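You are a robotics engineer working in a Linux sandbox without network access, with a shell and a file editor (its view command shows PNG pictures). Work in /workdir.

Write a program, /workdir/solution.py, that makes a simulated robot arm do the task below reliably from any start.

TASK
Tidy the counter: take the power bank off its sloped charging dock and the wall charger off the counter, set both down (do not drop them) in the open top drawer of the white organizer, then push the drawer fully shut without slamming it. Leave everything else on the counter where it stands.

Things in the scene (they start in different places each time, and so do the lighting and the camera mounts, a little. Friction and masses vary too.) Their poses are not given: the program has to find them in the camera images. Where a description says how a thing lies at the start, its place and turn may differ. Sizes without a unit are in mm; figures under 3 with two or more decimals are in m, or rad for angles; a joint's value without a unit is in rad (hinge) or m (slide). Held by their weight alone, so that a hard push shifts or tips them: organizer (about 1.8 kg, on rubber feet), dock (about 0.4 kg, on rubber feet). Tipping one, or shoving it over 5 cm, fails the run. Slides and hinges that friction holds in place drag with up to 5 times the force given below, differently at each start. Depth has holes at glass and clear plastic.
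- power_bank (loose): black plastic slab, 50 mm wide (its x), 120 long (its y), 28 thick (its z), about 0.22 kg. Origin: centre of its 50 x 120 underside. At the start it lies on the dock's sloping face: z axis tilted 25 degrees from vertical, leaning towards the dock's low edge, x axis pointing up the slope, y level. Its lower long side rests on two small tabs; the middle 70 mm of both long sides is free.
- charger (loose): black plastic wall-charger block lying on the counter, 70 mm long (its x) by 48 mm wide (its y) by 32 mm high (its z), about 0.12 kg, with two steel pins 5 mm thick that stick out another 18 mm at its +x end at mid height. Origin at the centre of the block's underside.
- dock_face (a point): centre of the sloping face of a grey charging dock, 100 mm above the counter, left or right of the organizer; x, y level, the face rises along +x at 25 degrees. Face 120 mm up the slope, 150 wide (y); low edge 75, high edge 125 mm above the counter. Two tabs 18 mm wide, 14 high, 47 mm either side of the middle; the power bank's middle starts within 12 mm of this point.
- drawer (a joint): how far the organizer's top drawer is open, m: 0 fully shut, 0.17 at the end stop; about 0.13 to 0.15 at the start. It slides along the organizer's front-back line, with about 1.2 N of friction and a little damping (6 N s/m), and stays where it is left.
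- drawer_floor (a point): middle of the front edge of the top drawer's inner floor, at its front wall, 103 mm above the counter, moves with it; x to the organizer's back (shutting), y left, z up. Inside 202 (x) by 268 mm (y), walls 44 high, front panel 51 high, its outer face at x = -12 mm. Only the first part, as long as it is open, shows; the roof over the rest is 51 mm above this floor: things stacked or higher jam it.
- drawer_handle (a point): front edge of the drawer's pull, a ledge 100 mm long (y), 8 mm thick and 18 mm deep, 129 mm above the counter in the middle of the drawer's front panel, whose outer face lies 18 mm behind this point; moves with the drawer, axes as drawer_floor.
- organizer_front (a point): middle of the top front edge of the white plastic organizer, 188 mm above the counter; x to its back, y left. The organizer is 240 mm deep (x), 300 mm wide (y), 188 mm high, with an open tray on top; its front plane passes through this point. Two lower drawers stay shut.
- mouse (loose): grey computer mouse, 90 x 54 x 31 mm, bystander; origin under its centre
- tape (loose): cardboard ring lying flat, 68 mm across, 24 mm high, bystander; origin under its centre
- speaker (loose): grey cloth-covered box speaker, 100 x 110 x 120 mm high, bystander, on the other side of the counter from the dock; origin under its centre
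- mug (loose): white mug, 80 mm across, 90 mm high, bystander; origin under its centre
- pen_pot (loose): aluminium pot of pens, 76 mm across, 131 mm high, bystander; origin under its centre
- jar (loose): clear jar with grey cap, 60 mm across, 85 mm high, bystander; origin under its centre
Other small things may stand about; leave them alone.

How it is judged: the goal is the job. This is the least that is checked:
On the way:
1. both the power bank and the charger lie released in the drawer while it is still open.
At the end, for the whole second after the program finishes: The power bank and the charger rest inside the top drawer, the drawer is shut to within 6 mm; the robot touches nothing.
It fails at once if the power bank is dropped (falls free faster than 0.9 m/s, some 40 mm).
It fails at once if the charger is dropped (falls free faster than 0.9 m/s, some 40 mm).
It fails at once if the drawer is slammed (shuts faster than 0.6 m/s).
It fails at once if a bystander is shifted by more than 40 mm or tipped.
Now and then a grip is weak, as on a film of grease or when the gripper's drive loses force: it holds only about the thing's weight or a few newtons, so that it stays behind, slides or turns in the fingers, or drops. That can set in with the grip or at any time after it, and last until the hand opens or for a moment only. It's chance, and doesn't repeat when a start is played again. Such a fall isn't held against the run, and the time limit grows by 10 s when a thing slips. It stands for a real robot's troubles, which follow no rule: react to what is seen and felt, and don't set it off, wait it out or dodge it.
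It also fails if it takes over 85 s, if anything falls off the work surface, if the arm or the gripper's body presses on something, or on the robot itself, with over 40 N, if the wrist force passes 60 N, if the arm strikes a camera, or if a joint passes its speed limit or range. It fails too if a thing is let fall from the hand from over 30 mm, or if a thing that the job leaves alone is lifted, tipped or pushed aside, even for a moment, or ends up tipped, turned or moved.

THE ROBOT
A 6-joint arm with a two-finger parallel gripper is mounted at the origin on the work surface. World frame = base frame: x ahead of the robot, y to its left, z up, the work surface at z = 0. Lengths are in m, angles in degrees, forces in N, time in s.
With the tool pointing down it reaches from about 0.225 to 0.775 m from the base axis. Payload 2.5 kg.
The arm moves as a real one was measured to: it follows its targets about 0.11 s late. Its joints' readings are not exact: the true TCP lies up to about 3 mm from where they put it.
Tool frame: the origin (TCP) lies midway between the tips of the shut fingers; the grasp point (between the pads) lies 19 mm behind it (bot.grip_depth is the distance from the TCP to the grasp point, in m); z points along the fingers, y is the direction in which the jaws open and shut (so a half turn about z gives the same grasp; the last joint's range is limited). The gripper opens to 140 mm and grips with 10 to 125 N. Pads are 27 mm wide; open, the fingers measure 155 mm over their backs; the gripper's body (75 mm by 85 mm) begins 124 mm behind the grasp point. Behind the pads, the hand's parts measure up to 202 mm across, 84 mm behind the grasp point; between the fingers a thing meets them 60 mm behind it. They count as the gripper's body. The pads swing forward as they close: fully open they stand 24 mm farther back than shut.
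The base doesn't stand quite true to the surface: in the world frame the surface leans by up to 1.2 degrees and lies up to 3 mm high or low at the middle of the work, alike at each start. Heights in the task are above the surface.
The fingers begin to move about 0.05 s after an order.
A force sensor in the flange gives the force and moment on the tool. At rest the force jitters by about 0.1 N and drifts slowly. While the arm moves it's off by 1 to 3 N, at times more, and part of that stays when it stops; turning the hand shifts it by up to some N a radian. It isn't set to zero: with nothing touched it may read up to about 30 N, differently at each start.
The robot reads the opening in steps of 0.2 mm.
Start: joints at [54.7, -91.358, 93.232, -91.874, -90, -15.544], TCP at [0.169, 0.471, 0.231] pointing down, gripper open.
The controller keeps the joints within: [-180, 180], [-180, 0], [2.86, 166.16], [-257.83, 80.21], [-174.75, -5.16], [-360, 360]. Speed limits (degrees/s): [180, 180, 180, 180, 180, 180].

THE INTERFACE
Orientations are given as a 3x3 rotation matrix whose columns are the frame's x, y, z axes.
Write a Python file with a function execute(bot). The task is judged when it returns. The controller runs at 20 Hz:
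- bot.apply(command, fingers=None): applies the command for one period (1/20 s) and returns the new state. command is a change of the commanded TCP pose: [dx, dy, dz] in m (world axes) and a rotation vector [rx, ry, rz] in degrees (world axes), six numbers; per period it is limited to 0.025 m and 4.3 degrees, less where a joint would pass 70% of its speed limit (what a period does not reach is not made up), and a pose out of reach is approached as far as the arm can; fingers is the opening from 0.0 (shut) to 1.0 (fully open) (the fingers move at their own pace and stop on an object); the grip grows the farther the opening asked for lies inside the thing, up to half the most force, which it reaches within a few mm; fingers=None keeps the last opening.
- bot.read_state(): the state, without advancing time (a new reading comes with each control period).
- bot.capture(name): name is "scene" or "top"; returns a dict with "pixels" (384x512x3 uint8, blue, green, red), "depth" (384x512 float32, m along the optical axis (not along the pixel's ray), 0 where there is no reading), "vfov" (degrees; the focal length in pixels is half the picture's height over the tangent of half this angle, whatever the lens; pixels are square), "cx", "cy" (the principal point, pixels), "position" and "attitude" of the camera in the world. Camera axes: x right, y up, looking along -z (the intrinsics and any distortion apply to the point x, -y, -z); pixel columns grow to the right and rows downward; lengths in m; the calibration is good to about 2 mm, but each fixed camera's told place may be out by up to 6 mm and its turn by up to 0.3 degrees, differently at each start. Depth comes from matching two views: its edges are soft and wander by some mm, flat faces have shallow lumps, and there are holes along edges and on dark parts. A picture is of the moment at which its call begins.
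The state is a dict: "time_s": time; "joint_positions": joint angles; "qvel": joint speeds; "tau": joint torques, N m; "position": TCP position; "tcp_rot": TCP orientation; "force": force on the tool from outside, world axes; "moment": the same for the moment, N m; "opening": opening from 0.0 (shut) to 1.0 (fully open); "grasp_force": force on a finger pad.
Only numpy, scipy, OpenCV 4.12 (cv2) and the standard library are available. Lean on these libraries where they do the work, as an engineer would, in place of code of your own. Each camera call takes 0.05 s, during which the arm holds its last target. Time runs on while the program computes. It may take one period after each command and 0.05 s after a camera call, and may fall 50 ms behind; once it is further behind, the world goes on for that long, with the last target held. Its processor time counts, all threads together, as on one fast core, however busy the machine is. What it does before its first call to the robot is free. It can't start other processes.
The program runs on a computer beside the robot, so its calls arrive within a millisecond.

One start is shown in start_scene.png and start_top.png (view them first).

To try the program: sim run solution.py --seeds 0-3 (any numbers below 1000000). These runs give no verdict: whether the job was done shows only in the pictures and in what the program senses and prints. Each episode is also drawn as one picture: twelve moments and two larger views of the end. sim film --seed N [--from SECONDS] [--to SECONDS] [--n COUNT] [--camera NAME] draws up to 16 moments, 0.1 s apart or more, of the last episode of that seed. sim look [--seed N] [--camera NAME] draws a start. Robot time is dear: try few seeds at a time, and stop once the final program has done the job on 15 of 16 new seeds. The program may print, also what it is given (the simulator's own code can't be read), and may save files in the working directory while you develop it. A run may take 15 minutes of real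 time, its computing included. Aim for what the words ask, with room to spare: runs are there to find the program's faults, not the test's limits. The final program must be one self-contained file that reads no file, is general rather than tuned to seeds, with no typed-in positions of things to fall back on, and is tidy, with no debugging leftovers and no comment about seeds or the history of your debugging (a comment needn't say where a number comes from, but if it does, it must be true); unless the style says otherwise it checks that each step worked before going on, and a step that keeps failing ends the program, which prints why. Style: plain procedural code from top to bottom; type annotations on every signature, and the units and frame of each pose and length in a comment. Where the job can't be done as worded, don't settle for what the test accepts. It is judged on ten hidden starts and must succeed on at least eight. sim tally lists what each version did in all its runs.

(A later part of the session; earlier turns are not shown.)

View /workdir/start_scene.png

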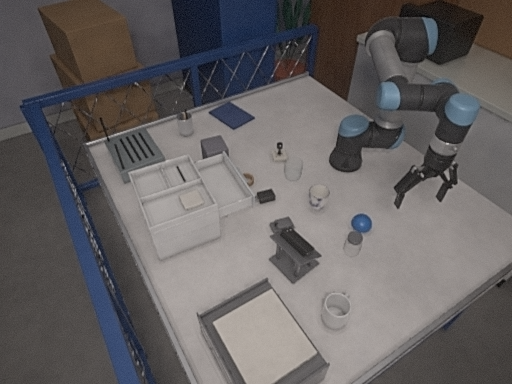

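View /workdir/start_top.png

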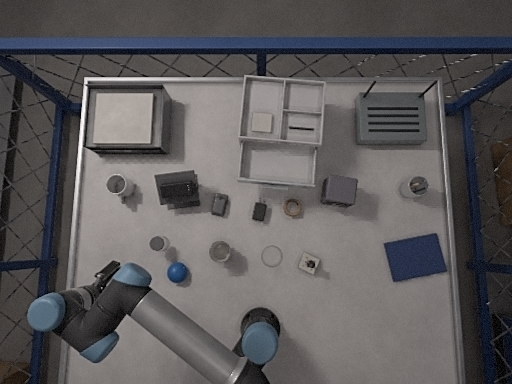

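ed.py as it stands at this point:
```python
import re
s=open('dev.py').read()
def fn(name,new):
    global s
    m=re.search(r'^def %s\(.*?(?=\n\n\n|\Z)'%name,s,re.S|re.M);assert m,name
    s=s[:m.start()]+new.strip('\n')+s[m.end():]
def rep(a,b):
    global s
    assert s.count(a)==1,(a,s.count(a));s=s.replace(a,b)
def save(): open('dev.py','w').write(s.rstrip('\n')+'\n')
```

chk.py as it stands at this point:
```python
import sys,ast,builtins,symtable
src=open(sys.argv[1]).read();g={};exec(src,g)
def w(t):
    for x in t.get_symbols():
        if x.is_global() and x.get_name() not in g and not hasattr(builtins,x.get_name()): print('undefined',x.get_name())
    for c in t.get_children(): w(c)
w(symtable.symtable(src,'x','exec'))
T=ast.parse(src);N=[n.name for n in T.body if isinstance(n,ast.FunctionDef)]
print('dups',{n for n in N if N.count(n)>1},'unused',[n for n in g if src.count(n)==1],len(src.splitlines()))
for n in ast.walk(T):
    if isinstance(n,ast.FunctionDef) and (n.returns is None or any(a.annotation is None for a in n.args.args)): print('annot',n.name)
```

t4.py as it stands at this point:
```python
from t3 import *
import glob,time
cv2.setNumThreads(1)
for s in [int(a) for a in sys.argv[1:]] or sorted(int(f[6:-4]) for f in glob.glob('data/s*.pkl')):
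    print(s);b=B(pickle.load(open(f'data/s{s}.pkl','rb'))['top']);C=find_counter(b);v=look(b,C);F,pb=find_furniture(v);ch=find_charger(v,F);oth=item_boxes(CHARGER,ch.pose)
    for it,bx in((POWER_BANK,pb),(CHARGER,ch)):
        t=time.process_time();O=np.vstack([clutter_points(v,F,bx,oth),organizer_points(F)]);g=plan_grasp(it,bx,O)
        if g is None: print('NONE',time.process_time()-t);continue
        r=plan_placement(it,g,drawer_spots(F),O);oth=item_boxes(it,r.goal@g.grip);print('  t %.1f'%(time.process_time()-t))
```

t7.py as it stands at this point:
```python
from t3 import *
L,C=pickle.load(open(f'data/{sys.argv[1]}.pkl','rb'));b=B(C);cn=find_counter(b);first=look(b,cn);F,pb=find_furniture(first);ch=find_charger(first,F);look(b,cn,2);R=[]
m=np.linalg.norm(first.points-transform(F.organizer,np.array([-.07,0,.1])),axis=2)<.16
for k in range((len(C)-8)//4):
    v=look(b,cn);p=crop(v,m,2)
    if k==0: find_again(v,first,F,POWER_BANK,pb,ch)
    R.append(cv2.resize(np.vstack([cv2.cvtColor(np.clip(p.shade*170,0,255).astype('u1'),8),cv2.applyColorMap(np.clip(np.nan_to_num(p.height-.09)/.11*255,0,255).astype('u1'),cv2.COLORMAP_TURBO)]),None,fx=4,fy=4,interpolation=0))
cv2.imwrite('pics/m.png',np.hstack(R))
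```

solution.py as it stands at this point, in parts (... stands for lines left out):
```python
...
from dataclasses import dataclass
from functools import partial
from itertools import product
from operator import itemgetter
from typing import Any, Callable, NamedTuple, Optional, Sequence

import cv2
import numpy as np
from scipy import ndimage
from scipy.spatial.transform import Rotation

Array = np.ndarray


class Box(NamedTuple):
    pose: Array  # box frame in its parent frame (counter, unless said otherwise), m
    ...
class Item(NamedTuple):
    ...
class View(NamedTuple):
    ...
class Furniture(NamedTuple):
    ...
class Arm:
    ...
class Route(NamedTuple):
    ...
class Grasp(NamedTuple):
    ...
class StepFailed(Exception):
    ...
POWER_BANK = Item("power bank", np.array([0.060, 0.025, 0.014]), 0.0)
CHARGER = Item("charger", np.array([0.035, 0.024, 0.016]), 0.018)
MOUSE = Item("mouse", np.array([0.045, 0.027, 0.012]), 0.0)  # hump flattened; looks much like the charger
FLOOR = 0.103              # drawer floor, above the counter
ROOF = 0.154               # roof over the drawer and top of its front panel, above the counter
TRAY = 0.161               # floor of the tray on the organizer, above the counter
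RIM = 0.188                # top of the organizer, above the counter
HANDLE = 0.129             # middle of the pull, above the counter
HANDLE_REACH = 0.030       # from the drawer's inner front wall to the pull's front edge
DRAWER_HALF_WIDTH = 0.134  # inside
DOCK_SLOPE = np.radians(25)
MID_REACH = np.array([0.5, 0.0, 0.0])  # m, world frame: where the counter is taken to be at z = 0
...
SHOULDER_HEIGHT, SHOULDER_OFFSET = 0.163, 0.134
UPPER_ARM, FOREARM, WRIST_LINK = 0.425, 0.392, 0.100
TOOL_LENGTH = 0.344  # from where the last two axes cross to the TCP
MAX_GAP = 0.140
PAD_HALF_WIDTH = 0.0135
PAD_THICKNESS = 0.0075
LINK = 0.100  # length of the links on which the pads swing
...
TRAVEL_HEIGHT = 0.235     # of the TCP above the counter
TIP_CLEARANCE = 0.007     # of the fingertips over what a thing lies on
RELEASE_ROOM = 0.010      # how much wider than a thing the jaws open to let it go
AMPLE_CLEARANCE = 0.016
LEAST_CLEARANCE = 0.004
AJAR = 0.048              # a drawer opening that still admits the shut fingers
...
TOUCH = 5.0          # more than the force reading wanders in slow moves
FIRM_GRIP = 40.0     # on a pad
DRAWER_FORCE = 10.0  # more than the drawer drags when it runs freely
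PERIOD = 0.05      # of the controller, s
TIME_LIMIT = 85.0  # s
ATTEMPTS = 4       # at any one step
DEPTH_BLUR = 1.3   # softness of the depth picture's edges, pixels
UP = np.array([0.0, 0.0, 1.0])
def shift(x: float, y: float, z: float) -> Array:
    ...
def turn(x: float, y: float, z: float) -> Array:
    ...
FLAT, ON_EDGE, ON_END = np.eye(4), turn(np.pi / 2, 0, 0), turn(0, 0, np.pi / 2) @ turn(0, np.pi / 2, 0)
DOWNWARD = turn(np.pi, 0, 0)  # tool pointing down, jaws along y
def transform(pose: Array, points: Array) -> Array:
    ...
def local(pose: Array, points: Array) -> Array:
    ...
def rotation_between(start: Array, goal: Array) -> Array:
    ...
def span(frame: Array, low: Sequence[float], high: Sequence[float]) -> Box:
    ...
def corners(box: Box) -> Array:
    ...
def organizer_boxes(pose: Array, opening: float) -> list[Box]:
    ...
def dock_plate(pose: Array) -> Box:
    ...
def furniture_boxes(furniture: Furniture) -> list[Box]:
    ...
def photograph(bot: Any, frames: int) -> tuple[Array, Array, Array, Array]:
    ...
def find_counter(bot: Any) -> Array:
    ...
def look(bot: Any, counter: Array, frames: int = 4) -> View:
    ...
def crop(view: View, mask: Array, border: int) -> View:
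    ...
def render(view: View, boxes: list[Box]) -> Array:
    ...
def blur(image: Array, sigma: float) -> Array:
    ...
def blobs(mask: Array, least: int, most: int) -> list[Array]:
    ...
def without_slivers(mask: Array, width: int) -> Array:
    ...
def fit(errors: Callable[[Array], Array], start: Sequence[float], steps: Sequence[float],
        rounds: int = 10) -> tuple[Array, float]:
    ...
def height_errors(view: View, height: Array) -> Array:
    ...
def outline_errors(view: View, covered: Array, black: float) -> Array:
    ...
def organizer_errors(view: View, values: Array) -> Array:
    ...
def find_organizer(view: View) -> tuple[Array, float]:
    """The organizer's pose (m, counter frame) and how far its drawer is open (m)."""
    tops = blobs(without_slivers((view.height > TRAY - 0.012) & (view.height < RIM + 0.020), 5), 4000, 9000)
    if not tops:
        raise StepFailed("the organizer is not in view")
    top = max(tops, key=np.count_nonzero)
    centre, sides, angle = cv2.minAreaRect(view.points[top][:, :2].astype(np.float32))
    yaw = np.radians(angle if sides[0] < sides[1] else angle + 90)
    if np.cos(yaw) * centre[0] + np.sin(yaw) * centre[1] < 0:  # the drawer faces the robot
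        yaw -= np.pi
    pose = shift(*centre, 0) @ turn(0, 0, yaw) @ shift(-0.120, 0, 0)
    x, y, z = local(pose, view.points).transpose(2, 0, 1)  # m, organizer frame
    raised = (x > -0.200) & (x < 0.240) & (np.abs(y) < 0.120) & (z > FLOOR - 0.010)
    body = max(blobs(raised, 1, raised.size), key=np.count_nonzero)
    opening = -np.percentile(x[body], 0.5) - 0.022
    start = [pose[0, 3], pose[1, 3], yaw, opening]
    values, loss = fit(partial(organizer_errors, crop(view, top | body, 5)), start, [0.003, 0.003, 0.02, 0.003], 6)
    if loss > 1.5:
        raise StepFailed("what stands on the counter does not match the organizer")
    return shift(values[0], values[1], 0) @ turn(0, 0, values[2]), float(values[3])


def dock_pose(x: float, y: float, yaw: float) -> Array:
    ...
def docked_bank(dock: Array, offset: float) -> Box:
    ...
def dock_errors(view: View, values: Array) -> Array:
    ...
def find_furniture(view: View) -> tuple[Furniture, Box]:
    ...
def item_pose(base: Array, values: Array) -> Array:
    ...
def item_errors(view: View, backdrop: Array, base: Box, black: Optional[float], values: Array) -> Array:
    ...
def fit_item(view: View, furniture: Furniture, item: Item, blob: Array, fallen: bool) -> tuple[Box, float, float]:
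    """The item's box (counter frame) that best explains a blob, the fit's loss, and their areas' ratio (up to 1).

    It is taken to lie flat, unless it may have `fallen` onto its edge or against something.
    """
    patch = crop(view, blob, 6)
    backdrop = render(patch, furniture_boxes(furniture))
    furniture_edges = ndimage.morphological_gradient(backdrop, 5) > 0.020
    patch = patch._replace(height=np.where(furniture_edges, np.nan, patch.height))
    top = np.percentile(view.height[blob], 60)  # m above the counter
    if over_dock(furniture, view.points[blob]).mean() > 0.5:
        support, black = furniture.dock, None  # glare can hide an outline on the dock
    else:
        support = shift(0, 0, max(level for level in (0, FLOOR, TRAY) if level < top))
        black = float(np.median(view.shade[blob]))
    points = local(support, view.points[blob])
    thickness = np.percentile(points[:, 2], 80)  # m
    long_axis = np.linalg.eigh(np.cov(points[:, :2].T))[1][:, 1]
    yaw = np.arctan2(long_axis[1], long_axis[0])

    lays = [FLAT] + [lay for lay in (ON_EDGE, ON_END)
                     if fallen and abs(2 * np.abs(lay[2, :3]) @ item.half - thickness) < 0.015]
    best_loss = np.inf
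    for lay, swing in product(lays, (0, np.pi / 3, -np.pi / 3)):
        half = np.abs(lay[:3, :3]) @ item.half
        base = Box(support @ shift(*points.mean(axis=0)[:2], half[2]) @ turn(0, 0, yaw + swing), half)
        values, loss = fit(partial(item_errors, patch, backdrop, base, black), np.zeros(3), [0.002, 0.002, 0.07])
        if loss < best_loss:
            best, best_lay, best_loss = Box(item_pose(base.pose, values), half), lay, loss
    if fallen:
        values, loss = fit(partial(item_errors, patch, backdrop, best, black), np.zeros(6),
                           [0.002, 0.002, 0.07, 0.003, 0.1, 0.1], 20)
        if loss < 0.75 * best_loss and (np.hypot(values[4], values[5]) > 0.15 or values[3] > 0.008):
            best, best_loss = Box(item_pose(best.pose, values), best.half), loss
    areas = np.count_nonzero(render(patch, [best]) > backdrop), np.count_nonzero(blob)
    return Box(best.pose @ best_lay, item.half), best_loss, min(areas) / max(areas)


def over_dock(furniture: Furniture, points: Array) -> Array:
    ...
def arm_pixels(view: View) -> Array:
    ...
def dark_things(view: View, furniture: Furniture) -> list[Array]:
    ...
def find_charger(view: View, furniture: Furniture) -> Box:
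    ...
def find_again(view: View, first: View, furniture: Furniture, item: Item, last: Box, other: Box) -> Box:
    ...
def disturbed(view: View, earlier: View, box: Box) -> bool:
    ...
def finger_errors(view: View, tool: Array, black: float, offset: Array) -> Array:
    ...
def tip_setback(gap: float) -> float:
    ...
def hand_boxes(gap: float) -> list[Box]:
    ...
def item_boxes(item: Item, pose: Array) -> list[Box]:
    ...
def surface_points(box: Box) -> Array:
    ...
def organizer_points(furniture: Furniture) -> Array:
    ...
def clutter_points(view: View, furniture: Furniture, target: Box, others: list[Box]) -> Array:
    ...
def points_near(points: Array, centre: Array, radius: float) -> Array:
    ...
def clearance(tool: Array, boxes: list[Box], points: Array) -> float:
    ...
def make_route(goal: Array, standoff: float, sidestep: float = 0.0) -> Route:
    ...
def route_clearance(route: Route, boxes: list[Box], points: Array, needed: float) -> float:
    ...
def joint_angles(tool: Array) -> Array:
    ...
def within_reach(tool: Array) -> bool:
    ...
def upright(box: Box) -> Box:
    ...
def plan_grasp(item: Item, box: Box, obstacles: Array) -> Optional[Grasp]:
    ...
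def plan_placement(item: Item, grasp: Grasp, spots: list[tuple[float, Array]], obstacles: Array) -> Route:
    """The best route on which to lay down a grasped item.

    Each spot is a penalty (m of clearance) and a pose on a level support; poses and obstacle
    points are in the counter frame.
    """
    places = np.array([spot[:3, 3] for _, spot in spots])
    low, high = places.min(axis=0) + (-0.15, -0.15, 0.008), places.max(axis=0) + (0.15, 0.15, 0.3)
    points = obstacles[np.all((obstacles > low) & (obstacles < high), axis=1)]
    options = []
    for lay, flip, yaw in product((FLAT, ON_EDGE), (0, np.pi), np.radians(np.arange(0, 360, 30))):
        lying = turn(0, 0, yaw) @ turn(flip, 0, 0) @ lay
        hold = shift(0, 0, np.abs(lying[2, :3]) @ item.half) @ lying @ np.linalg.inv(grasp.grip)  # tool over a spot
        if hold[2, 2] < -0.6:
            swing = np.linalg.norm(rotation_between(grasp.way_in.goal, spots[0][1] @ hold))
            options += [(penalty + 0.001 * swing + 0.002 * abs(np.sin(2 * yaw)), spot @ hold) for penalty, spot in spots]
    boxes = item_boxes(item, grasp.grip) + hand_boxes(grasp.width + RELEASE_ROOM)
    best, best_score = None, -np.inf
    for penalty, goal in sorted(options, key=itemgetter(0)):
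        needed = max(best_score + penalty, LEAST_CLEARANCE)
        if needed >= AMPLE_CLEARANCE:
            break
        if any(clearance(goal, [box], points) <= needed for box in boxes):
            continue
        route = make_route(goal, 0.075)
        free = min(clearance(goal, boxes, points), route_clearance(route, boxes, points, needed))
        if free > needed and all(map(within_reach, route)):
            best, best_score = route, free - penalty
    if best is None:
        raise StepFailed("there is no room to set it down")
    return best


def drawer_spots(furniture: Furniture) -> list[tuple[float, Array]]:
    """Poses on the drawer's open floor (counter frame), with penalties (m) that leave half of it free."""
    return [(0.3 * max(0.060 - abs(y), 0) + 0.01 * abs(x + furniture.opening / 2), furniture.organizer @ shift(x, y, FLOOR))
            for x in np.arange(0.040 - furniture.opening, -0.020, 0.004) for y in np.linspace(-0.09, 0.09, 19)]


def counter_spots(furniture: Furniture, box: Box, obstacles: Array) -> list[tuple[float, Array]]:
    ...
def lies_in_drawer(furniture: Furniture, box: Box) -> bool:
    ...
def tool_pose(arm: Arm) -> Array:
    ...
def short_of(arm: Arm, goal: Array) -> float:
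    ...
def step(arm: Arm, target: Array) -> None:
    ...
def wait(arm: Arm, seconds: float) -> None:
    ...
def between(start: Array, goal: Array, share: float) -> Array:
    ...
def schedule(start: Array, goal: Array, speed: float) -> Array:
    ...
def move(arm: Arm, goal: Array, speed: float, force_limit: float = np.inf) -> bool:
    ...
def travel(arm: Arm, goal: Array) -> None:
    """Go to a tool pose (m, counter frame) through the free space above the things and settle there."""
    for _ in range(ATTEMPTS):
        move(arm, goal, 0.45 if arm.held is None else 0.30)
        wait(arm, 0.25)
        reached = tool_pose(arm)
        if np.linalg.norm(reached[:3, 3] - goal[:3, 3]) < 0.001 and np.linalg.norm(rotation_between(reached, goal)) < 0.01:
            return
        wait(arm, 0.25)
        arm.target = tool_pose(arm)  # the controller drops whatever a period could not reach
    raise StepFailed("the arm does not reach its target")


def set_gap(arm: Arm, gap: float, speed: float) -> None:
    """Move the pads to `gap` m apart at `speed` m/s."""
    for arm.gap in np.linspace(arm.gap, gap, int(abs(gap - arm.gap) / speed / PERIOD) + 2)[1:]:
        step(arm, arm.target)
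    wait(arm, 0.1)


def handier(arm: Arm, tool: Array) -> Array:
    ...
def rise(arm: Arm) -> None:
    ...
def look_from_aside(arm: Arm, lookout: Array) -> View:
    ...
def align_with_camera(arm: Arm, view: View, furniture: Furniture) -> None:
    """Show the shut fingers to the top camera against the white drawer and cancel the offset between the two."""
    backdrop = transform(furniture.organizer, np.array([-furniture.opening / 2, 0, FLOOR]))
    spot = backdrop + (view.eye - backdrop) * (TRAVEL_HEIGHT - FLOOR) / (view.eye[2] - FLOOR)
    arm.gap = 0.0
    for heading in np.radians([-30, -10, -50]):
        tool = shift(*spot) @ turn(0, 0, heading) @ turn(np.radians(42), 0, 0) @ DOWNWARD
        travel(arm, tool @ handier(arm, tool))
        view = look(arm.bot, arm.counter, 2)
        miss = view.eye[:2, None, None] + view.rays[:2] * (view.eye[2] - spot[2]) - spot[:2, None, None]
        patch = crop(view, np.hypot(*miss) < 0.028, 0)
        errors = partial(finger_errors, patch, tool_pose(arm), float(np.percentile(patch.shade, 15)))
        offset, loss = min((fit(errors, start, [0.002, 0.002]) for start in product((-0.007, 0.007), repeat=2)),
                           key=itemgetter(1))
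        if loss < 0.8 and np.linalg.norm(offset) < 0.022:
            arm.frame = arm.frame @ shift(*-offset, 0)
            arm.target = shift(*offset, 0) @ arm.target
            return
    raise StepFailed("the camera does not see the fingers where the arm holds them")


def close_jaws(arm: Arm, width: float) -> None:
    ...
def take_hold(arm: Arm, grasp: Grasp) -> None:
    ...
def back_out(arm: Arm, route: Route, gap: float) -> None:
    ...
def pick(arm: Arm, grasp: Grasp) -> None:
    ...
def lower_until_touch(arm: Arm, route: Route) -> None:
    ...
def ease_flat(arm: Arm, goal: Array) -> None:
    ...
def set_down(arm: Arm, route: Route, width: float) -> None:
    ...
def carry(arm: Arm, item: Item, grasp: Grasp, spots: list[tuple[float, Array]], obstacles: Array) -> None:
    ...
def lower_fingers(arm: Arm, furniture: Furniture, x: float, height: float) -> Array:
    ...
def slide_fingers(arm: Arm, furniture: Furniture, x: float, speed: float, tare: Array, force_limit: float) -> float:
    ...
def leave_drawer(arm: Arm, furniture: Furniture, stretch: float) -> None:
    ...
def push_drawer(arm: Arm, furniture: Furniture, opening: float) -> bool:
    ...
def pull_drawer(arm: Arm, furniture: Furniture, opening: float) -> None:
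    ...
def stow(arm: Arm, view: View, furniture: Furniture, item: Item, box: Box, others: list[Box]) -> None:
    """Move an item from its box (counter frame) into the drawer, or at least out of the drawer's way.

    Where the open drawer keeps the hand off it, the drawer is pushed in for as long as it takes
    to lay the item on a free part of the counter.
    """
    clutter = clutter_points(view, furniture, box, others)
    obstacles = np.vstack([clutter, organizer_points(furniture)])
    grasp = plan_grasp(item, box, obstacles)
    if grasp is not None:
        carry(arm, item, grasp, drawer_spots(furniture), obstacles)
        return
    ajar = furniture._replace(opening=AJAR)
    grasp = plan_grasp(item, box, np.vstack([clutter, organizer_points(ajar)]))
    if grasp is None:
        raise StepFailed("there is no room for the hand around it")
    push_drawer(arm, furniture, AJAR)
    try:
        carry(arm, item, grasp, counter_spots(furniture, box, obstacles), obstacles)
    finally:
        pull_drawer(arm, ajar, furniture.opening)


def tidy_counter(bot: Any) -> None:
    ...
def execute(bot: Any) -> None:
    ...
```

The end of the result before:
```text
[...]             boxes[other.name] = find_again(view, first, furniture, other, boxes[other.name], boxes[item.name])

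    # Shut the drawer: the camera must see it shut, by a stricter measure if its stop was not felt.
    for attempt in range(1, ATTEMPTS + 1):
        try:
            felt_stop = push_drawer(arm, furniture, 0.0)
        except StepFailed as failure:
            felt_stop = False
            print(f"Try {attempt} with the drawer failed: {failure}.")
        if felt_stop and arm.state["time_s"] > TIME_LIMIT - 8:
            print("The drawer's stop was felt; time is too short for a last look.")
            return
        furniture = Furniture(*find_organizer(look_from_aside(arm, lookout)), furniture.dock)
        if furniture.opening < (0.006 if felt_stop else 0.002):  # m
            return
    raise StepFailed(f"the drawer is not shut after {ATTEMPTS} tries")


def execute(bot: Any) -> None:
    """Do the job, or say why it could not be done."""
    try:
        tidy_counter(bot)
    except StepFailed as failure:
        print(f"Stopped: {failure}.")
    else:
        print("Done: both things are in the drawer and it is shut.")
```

```bash
cd /workdir; cp solution.py old.py; cat > e10.py <<'E'
from ed import *
fn('fit','''
def slopes(errors: Callable[[Array], Array], steps: Sequence[float], values: Array) -> Array:
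    """Jacobian of a rendered model's errors, over `steps` of about a pixel's worth as renders change in jumps."""
    return np.column_stack([errors(values + nudge) - errors(values - nudge) for nudge in np.diag(steps)]) / 2 / steps


def fit(errors: Callable[[Array], Array], start: Sequence[float], steps: Sequence[float],
        rounds: int = 16) -> tuple[Array, float]:
    """Robust least-squares fit of a rendered model; returns the parameters and the mean loss."""
    result = least_squares(errors, start, partial(slopes, errors, steps), x_scale=steps, loss="soft_l1",
                           ftol=1e-3, max_nfev=rounds)
    return result.x, float(np.mean(np.log1p(result.fun ** 2)))
''')
rep('from scipy.spatial','from scipy.optimize import least_squares\nfrom scipy.spatial')
rep('0.02, 0.003], 6)','0.02, 0.003], 10)')
rep('0.1, 0.1], 20)','0.1, 0.1], 30)')
rep('loss < 0.8 and','loss < 1.0 and')
rep('''            options += [(penalty + 0.001 * swing + 0.002 * abs(np.sin(2 * yaw)), spot @ hold) for penalty, spot in spots]''',
'''            awkward = 0.001 * swing + 0.002 * abs(np.sin(2 * yaw))  # m of clearance, for turning and lying askew
            options += [(penalty + awkward, spot @ hold) for penalty, spot in spots]''')
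rep('furniture.opening / 2), furniture.organizer @ shift(x, y, FLOOR))','furniture.opening / 2),\n             furniture.organizer @ shift(x, y, FLOOR))')
rep('''        reached = tool_pose(arm)
        if np.linalg.norm(reached[:3, 3] - goal[:3, 3]) < 0.001 and np.linalg.norm(rotation_between(reached, goal)) < 0.01:''','''        reached = tool_pose(arm)
        if (np.linalg.norm(reached[:3, 3] - goal[:3, 3]) < 0.001
                and np.linalg.norm(rotation_between(reached, goal)) < 0.01):''')
rep('''    for arm.gap in np.linspace(arm.gap, gap, int(abs(gap - arm.gap) / speed / PERIOD) + 2)[1:]:
''','''    for next_gap in np.linspace(arm.gap, gap, int(abs(gap - arm.gap) / speed / PERIOD) + 2)[1:]:
        arm.gap = next_gap
''')
rep('''    clutter = clutter_points(view, furniture, box, others)
''','''    if furniture.opening < 0.105:  # m; knocked too far in for the hand
        pull_drawer(arm, furniture, 0.135)
        return
    clutter = clutter_points(view, furniture, box, others)
''')
save()
E
python3 e10.py; grep -v '#D' dev.py > solution.py; python3 chk.py solution.py
cat > t8.py <<'E'
import old,solution,pickle,glob,itertools,numpy as np,time,cv2
cv2.setNumThreads(1);np.set_printoptions(suppress=True)
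class B:
    def __init__(s,C): s.i=itertools.cycle(C)
    def capture(s,n): return next(s.i)
def d(a,b): return '%4.1f/%3.1f'%(np.linalg.norm(a[:3,3]-b[:3,3])*1e3,np.degrees(np.arccos(min(abs(a[:3,0]@b[:3,0]),1))))
for f in sorted(glob.glob('data/s*.pkl')+glob.glob('data/log*.pkl')):
    D=pickle.load(open(f,'rb'));C=D['top'] if isinstance(D,dict) else D[1];R=[]
    for m in(old,solution):
        t=time.process_time();b=B(C);c=m.find_counter(b);v=m.look(b,c);F,pb=m.find_furniture(v);ch=m.find_charger(v,F);r=[F.organizer,m.shift(F.opening,0,0),pb.pose,ch.pose]
        if 'log' in f:
            w=m.look(b,c,2);L=D[0];st=L[next(i for i,l in enumerate(L) if l[1]>0)-1][2];T=m.shift(*st['position']);T[:3,:3]=st['tcp_rot'];T=np.linalg.inv(c)@T;s=T[:3,3]
            p=m.crop(w,np.hypot(*(w.eye[:2,None,None]+w.rays[:2]*(w.eye[2]-s[2])-s[:2,None,None]))<.028,0);e=m.partial(m.finger_errors,p,T,float(np.percentile(p.shade,15)))
            r.append(m.shift(*min((m.fit(e,s,[.002,.002]) for s in itertools.product((-.007,.007),repeat=2)),key=lambda x:x[1])[0],0))
            r.append(m.find_again(m.look(b,c),v,F,m.POWER_BANK,pb,ch).pose);r.append(m.shift(m.find_organizer(m.look(B(C[-4:]),c))[1],0,0))
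        R.append((r,time.process_time()-t))
    print(f[5:-4].ljust(7),*[d(a,b) for a,b in zip(R[0][0],R[1][0])],'t %.1f %.1f'%(R[0][1],R[1][1]))
E
OMP_NUM_THREADS=1 OPENBLAS_NUM_THREADS=1 python3 t8.py
```

```text
dups set() unused ['execute'] 1118
log0     0.3/0.0  0.3/0.0  0.2/0.0  0.3/0.3  0.4/0.0  0.3/0.0  0.2/0.0 t 1.1 1.1
log100   0.1/0.0  0.1/0.0  0.1/0.2  0.2/1.0  0.3/0.0  0.2/0.2  0.1/0.0 t 0.8 0.9
log101   0.1/0.0  0.1/0.0  1.2/0.1  0.2/1.5  0.3/0.0  0.3/0.0  0.4/0.0 t 0.9 1.2
log102   0.2/0.1  0.2/0.0  0.2/0.0  0.2/1.1  0.5/0.0  0.1/0.0  0.2/0.0 t 1.1 1.2
log103   0.1/0.0  0.1/0.0  1.4/0.4  0.3/0.2  0.2/0.0  0.1/0.2  0.2/0.0 t 1.0 1.0
log104   0.3/0.0  0.4/0.0  0.1/0.0  0.1/0.0  0.9/0.0  0.1/0.1  0.1/0.0 t 0.9 0.8
log105   0.3/0.0  0.4/0.0  0.4/0.5  0.3/0.5  1.5/0.0  0.2/0.0  0.1/0.0 t 1.0 1.2
log106   0.3/0.0  0.2/0.0  0.4/0.2  0.6/0.8  0.5/0.0  0.1/0.0  0.2/0.0 t 0.9 1.0
log110   0.2/0.0  0.1/0.0  0.3/0.3  0.4/1.0  0.9/0.0  0.2/0.0  0.1/0.0 t 0.9 1.1
log111   0.3/0.0  0.0/0.0  0.1/0.1  0.2/0.3  0.1/0.0  0.0/0.0  0.4/0.0 t 0.9 1.1
log112   0.3/0.0  0.3/0.0  0.3/0.1  0.4/1.4  0.4/0.0  0.7/0.1  0.4/0.0 t 1.0 1.1
log113   0.2/0.1  0.1/0.0  0.2/0.1  2.1/1.1  0.7/0.0  0.1/0.3  0.0/0.0 t 0.8 1.0
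log114   0.2/0.0  0.1/0.0  0.3/0.7  0.3/0.3  0.6/0.0  0.7/0.5  0.1/0.0 t 0.9 1.2
log115   0.2/0.1  0.5/0.0  1.0/0.0  0.3/1.9  0.7/0.0  0.3/0.6  0.0/0.0 t 1.0 1.1
log116   0.2/0.0  0.4/0.0  0.3/0.2  0.3/0.3  0.2/0.0  0.2/0.1  0.3/0.0 t 0.9 0.9
log14    0.4/0.1  0.2/0.0  1.4/0.4  0.5/0.3  0.1/0.0  0.2/0.4  0.0/0.0 t 0.9 1.2
log2     0.1/0.0  0.2/0.0  0.6/0.7  0.1/0.3  0.2/0.0  0.1/0.3  0.2/0.0 t 0.9 1.1
log21    0.1/0.0  0.1/0.0  0.3/0.2  0.1/0.2  0.2/0.0  0.3/0.0  0.0/0.0 t 1.0 1.0
log24    0.2/0.0  0.3/0.0  0.4/0.2  0.3/1.7  0.7/0.0  0.1/0.1  0.0/0.0 t 0.7 0.7
log29    0.1/0.0  0.0/0.0  0.1/0.1  0.3/0.1  0.0/0.0  0.1/0.1  0.4/0.0 t 1.0 1.1
log37    0.3/0.1  0.1/0.0  0.2/0.2  0.2/0.5  0.0/0.0  0.8/0.5  0.1/0.0 t 0.8 0.9
log47    0.0/0.0  0.2/0.0  0.7/0.2  0.8/1.6  0.2/0.0  0.1/0.0  0.3/0.0 t 0.9 1.1
log9     0.1/0.0  0.1/0.0  0.5/0.1  0.1/0.4  0.2/0.0  0.3/0.1  0.5/0.0 t 0.8 0.9
s0       0.3/0.0  0.3/0.0  0.2/0.0  0.3/0.3 t 0.5 0.7
s1       0.1/0.0  0.1/0.0  0.1/0.1  0.2/0.3 t 0.6 0.6
s17      0.4/0.0  0.2/0.0  0.6/0.8  0.4/1.5 t 0.5 0.5
s18      0.3/0.0  0.3/0.0  0.2/0.1  0.4/0.6 t 0.6 0.7
s2       0.1/0.0  0.2/0.0  0.6/0.7  0.1/0.3 t 0.5 0.6
s20      0.0/0.0  0.1/0.0  1.2/0.1  0.2/0.2 t 0.5 0.6
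s21      0.1/0.0  0.1/0.0  0.3/0.2  0.1/0.2 t 0.5 0.6
s23      0.1/0.0  0.1/0.0  0.3/0.2  0.3/0.5 t 0.6 0.7
s24      0.2/0.0  0.3/0.0  0.4/0.2  0.3/1.7 t 0.5 0.5
s26      0.3/0.0  0.4/0.0  0.2/0.1  0.2/0.1 t 0.6 0.7
s29      0.1/0.0  0.0/0.0  0.1/0.1  0.3/0.1 t 0.7 0.8
s3       0.3/0.0  0.1/0.0  0.1/0.2  0.2/0.7 t 0.5 0.6
s31      0.2/0.0  0.0/0.0  0.4/0.6  0.6/0.4 t 0.6 0.6
s33      0.3/0.0  0.2/0.0  0.6/0.2  0.3/0.6 t 0.6 0.7
s35      0.2/0.0  0.0/0.0  0.3/0.7  0.4/1.4 t 0.6 0.8
s36      0.6/0.0  0.6/0.0  0.2/0.0  0.3/0.4 t 0.5 0.6
s37      0.3/0.1  0.1/0.0  0.2/0.2  0.2/0.5 t 0.4 0.5
s4       0.2/0.2  0.1/0.0  1.0/0.3  0.0/0.1 t 0.5 0.7
s41      0.2/0.1  0.1/0.0  0.7/0.3  0.1/0.1 t 0.5 0.6
s45      0.3/0.0  0.4/0.0  0.3/0.1  0.6/0.4 t 0.5 0.6
s46      0.2/0.1  0.1/0.0  0.1/0.6  0.7/4.3 t 0.7 0.7
s47      0.0/0.0  0.2/0.0  0.7/0.2  0.8/1.6 t 0.6 0.6
s5       0.6/0.0  0.7/0.0  0.6/0.0  0.2/0.1 t 0.6 0.7
s6       0.4/0.0  0.4/0.0  0.5/0.1  0.3/0.1 t 0.6 0.7
s7       0.0/0.1  0.1/0.0  0.8/0.9  0.1/0.2 t 0.7 0.8
s9       0.1/0.0  0.1/0.0  0.5/0.1  0.1/0.4 t 0.5 0.6
```

```bash
cd /workdir; cat > fin.sh <<'E'
sim run solution.py --seeds $1-$2 | grep -v 'printed\|drawn'
for s in $(seq $1 $2); do f=$(sim film --seed $s --from 0 --to 200 --n 2 --camera top | grep -o '/workdir.*png'); cp $f pics/se$s.png; done
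python3 - $1 $2 <<'P'
import cv2,sys,numpy as np
T=[]
for s in range(int(sys.argv[1]),int(sys.argv[2])+1):
    m=cv2.imread(f'pics/se{s}.png');a,b=m[70:350,100:520],m[70:350,700:1120]
    d=cv2.absdiff(cv2.GaussianBlur(a,(0,0),.8),cv2.GaussianBlur(b,(0,0),.8))
    t=cv2.resize(np.hstack([cv2.convertScaleAbs(b,alpha=1.3),cv2.convertScaleAbs(d,alpha=5)]),None,fx=1.15,fy=1.15);cv2.putText(t,str(s),(3,18),0,.7,(0,0,255),2);T.append(t)
cv2.imwrite('pics/m.png',np.vstack([np.hstack(T[i:i+2]) for i in range(0,len(T),2)]))
P
E
bash fin.sh 2000 2007
```

View /workdir/pics/m.png

```text
seed 2000: ran (48.88 s, 0.82 s of it while the program computed)
  peaks (forces smoothed over 0.04 s; joint_speed as a share of its limit): {'wrist_N': 11.72, 'joint_speed': 0.59}
    Done: both things are in the drawer and it is shut.
seed 2001: ran (50.1 s, 1.1 s of it while the program computed)
  peaks (forces smoothed over 0.04 s; joint_speed as a share of its limit): {'wrist_N': 14.05, 'joint_speed': 0.6}
    Done: both things are in the drawer and it is shut.
seed 2002: ran (47.41 s, 1.36 s of it while the program computed)
  peaks (forces smoothed over 0.04 s; joint_speed as a share of its limit): {'wrist_N': 10.89, 'joint_speed': 0.63}
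    Done: both things are in the drawer and it is shut.
seed 2003: ran (47.34 s, 0.89 s of it while the program computed)
  peaks (forces smoothed over 0.04 s; joint_speed as a share of its limit): {'wrist_N': 12.23, 'joint_speed': 0.59}
    Done: both things are in the drawer and it is shut.
seed 2004: ran (47.69 s, 0.84 s of it while the program computed)
  peaks (forces smoothed over 0.04 s; joint_speed as a share of its limit): {'wrist_N': 13.07, 'joint_speed': 0.59}
    Done: both things are in the drawer and it is shut.
seed 2005: ran (49.25 s, 0.95 s of it while the program computed)
  peaks (forces smoothed over 0.04 s; joint_speed as a share of its limit): {'wrist_N': 12.76, 'joint_speed': 0.59}
    Done: both things are in the drawer and it is shut.
seed 2006: ran (49.18 s, 1.18 s of it while the program computed)
  peaks (forces smoothed over 0.04 s; joint_speed as a share of its limit): {'wrist_N': 14.03, 'joint_speed': 0.6}
    Done: both things are in the drawer and it is shut.
seed 2007: ran (48.22 s, 1.27 s of it while the program computed)
  peaks (forces smoothed over 0.04 s; joint_speed as a share of its limit): {'wrist_N': 10.1, 'joint_speed': 0.59}
    Done: both things are in the drawer and it is shut.
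8 run
```

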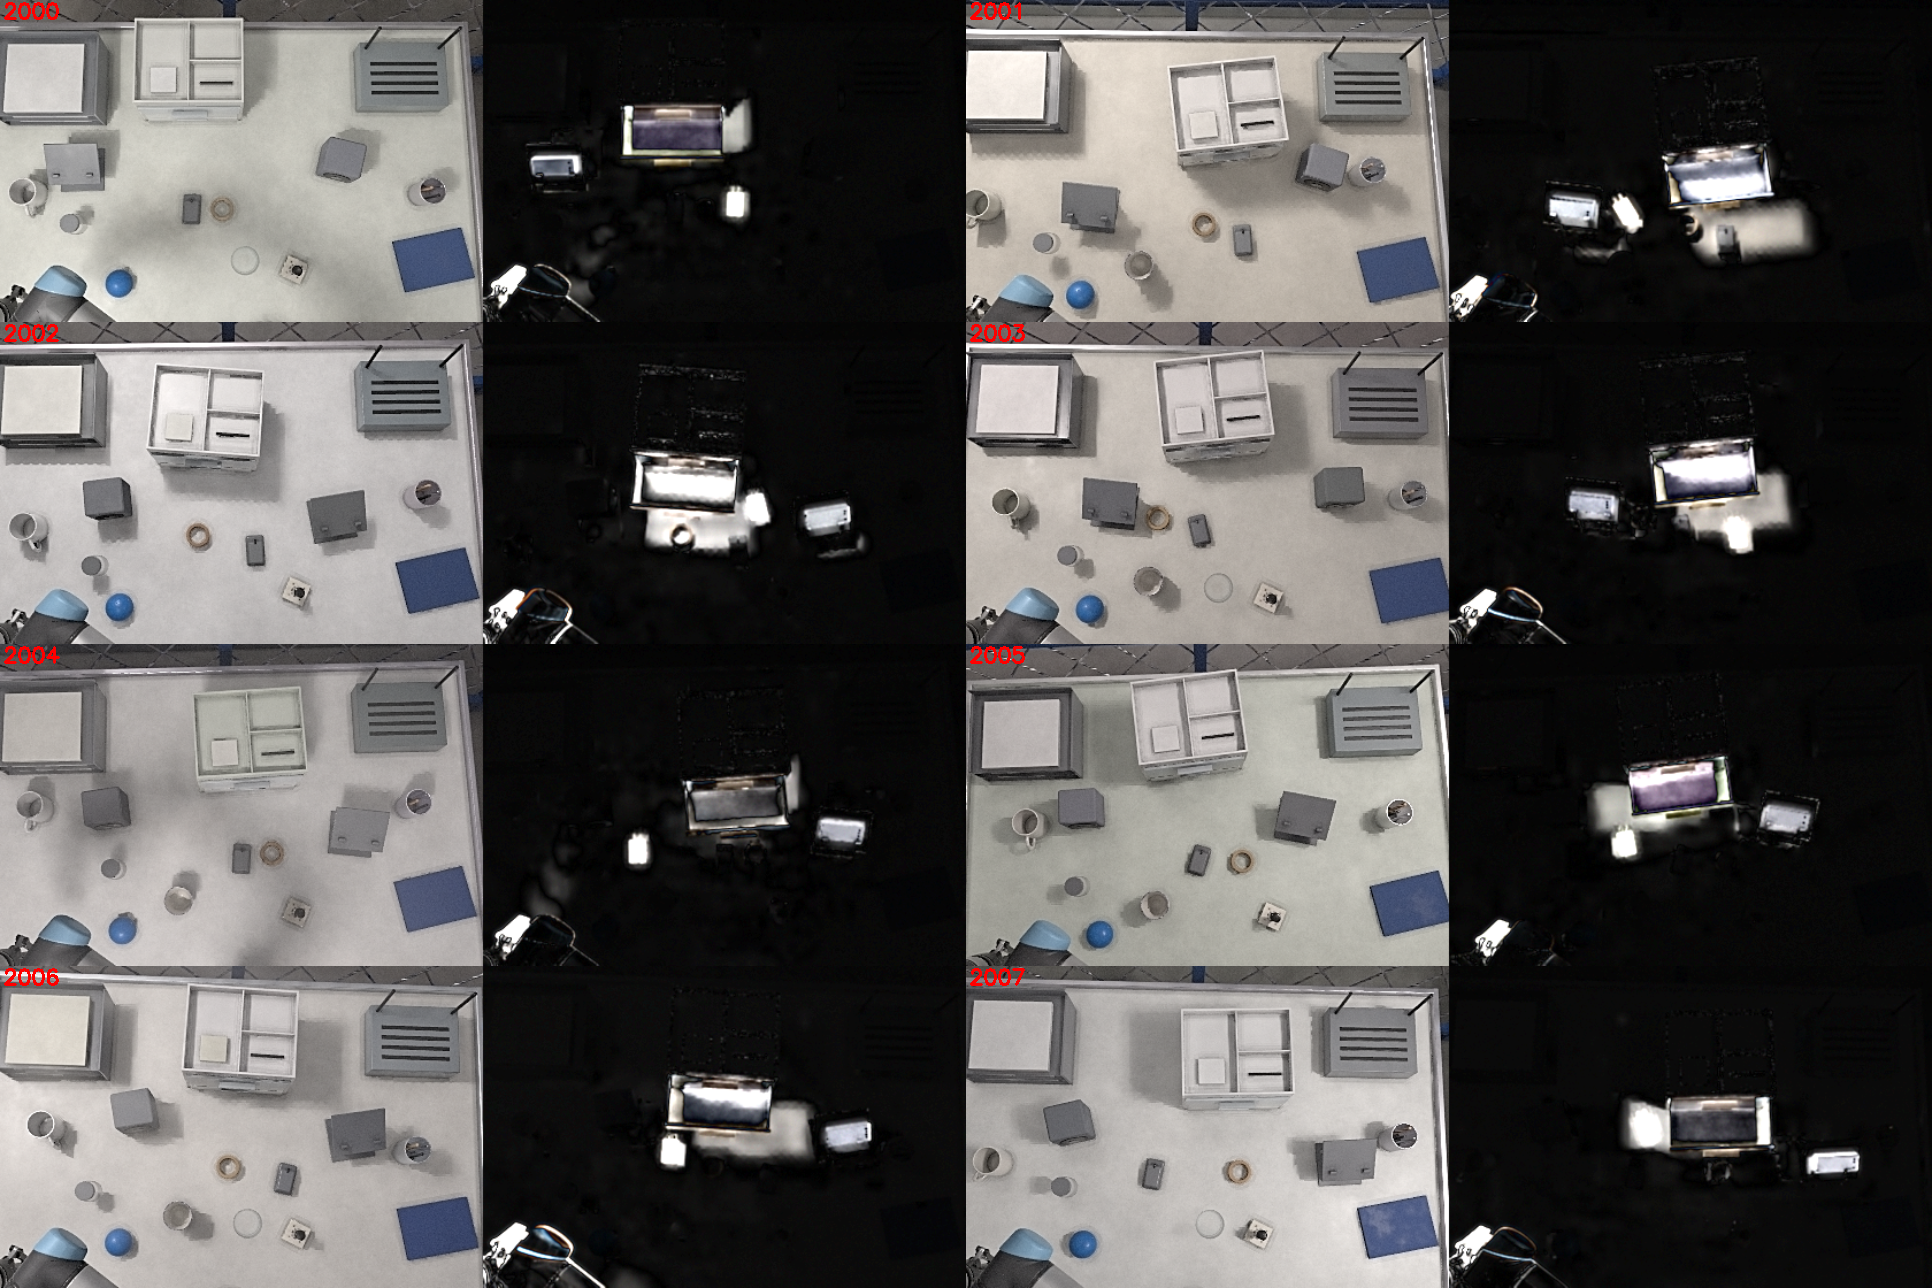

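```bash
cd /workdir; bash fin.sh 2008 2015; sim tally | tail -25; grep -n -i 'seed\|#D\|dbg\|open(' solution.py
```

View /workdir/pics/m.png

```text
seed 2008: ran (47.48 s, 1.27 s of it while the program computed)
  peaks (forces smoothed over 0.04 s; joint_speed as a share of its limit): {'wrist_N': 14.58, 'joint_speed': 0.61}
    Done: both things are in the drawer and it is shut.
seed 2009: ran (50.42 s, 1.32 s of it while the program computed)
  peaks (forces smoothed over 0.04 s; joint_speed as a share of its limit): {'wrist_N': 11.58, 'joint_speed': 0.56}
    Done: both things are in the drawer and it is shut.
seed 2010: ran (47.58 s, 0.97 s of it while the program computed)
  peaks (forces smoothed over 0.04 s; joint_speed as a share of its limit): {'wrist_N': 12.84, 'joint_speed': 0.6}
    Done: both things are in the drawer and it is shut.
seed 2011: ran (48.54 s, 1.04 s of it while the program computed)
  peaks (forces smoothed over 0.04 s; joint_speed as a share of its limit): {'wrist_N': 12.33, 'joint_speed': 0.6}
    Done: both things are in the drawer and it is shut.
seed 2012: ran (47.7 s, 0.9 s of it while the program computed)
  peaks (forces smoothed over 0.04 s; joint_speed as a share of its limit): {'wrist_N': 11.1, 'joint_speed': 0.59}
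    Done: both things are in the drawer and it is shut.
seed 2013: ran (49.79 s, 1.29 s of it while the program computed)
  peaks (forces smoothed over 0.04 s; joint_speed as a share of its limit): {'wrist_N': 11.83, 'joint_speed': 0.66}
    Done: both things are in the drawer and it is shut.
seed 2014: ran (55.98 s, 1.33 s of it while the program computed)
  peaks (forces smoothed over 0.04 s; joint_speed as a share of its limit): {'wrist_N': 11.13, 'joint_speed': 0.6}
    Try 1 with the power bank failed: it slipped out of the fingers.
    Done: both things are in the drawer and it is shut.
seed 2015: ran (47.39 s, 1.14 s of it while the program computed)
  peaks (forces smoothed over 0.04 s; joint_speed as a share of its limit): {'wrist_N': 12.62, 'joint_speed': 0.6}
    Done: both things are in the drawer and it is shut.
8 run
versions 1-7: 39 runs
version 8, trial.py: 8 runs, on seeds 47,100-106; peak wrist force 16 N, highest fall 0 mm, largest shift of a thing to be left alone 1 mm
version 9, trial.py: 1 runs, on seeds 110; peak wrist force 11 N, highest fall 77 mm, largest shift of a thing to be left alone 2 mm
version 10, trial.py: 1 runs, on seeds 111; peak wrist force 12 N, highest fall 83 mm, largest shift of a thing to be left alone 1 mm
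version 11, trial.py: 1 runs, on seeds 112; peak wrist force 13 N, highest fall 76 mm, largest shift of a thing to be left alone 0 mm
version 12, trial.py: 1 runs, on seeds 113; peak wrist force 18 N, highest fall 2 mm, largest shift of a thing to be left alone 350 mm
version 13, trial.py: 1 runs, on seeds 113; peak wrist force 15 N, highest fall 0 mm, largest shift of a thing to be left alone 1 mm
version 14, trial.py: 1 runs, on seeds 114; peak wrist force 10 N, highest fall 80 mm, largest shift of a thing to be left alone 0 mm
version 15, trial.py: 1 runs, on seeds 115; peak wrist force 16 N, highest fall 150 mm, largest shift of a thing to be left alone 3 mm
version 16, trial.py: 1 runs, on seeds 116; peak wrist force 12 N, highest fall 14 mm, largest shift of a thing to be left alone 1 mm
version 17, trial.py: 2 runs, on seeds 21,115; peak wrist force 18 N, highest fall 0 mm, largest shift of a thing to be left alone 1 mm
version 18, trial.py: 1 runs, on seeds 113; peak wrist force 14 N, highest fall 0 mm, largest shift of a thing to be left alone 1 mm
version 19, solution.py as it stands: 16 runs, on seeds 2000-2015; peak wrist force 15 N, highest fall 2 mm, largest shift of a thing to be left alone 4 mm
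```

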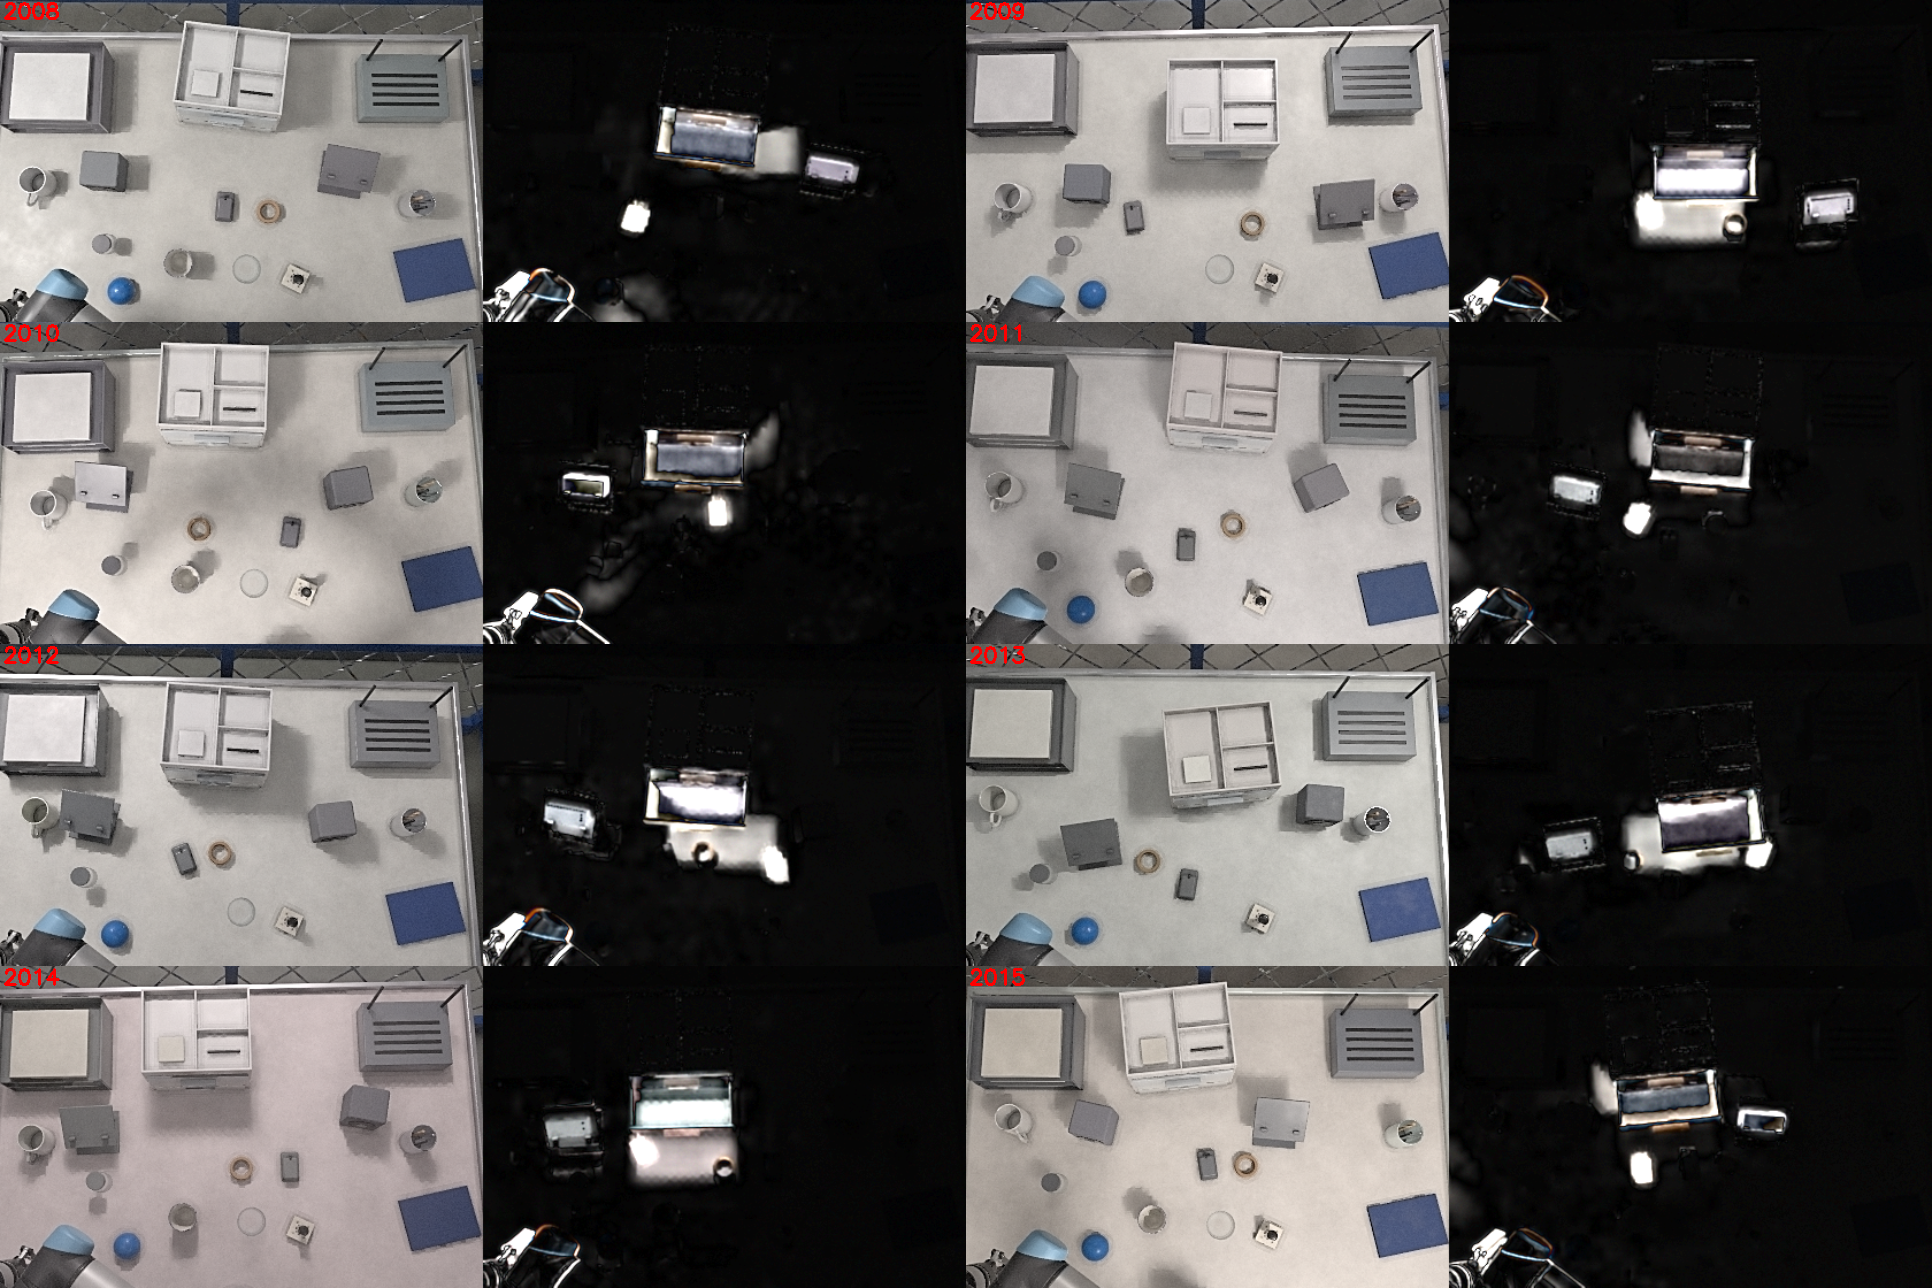

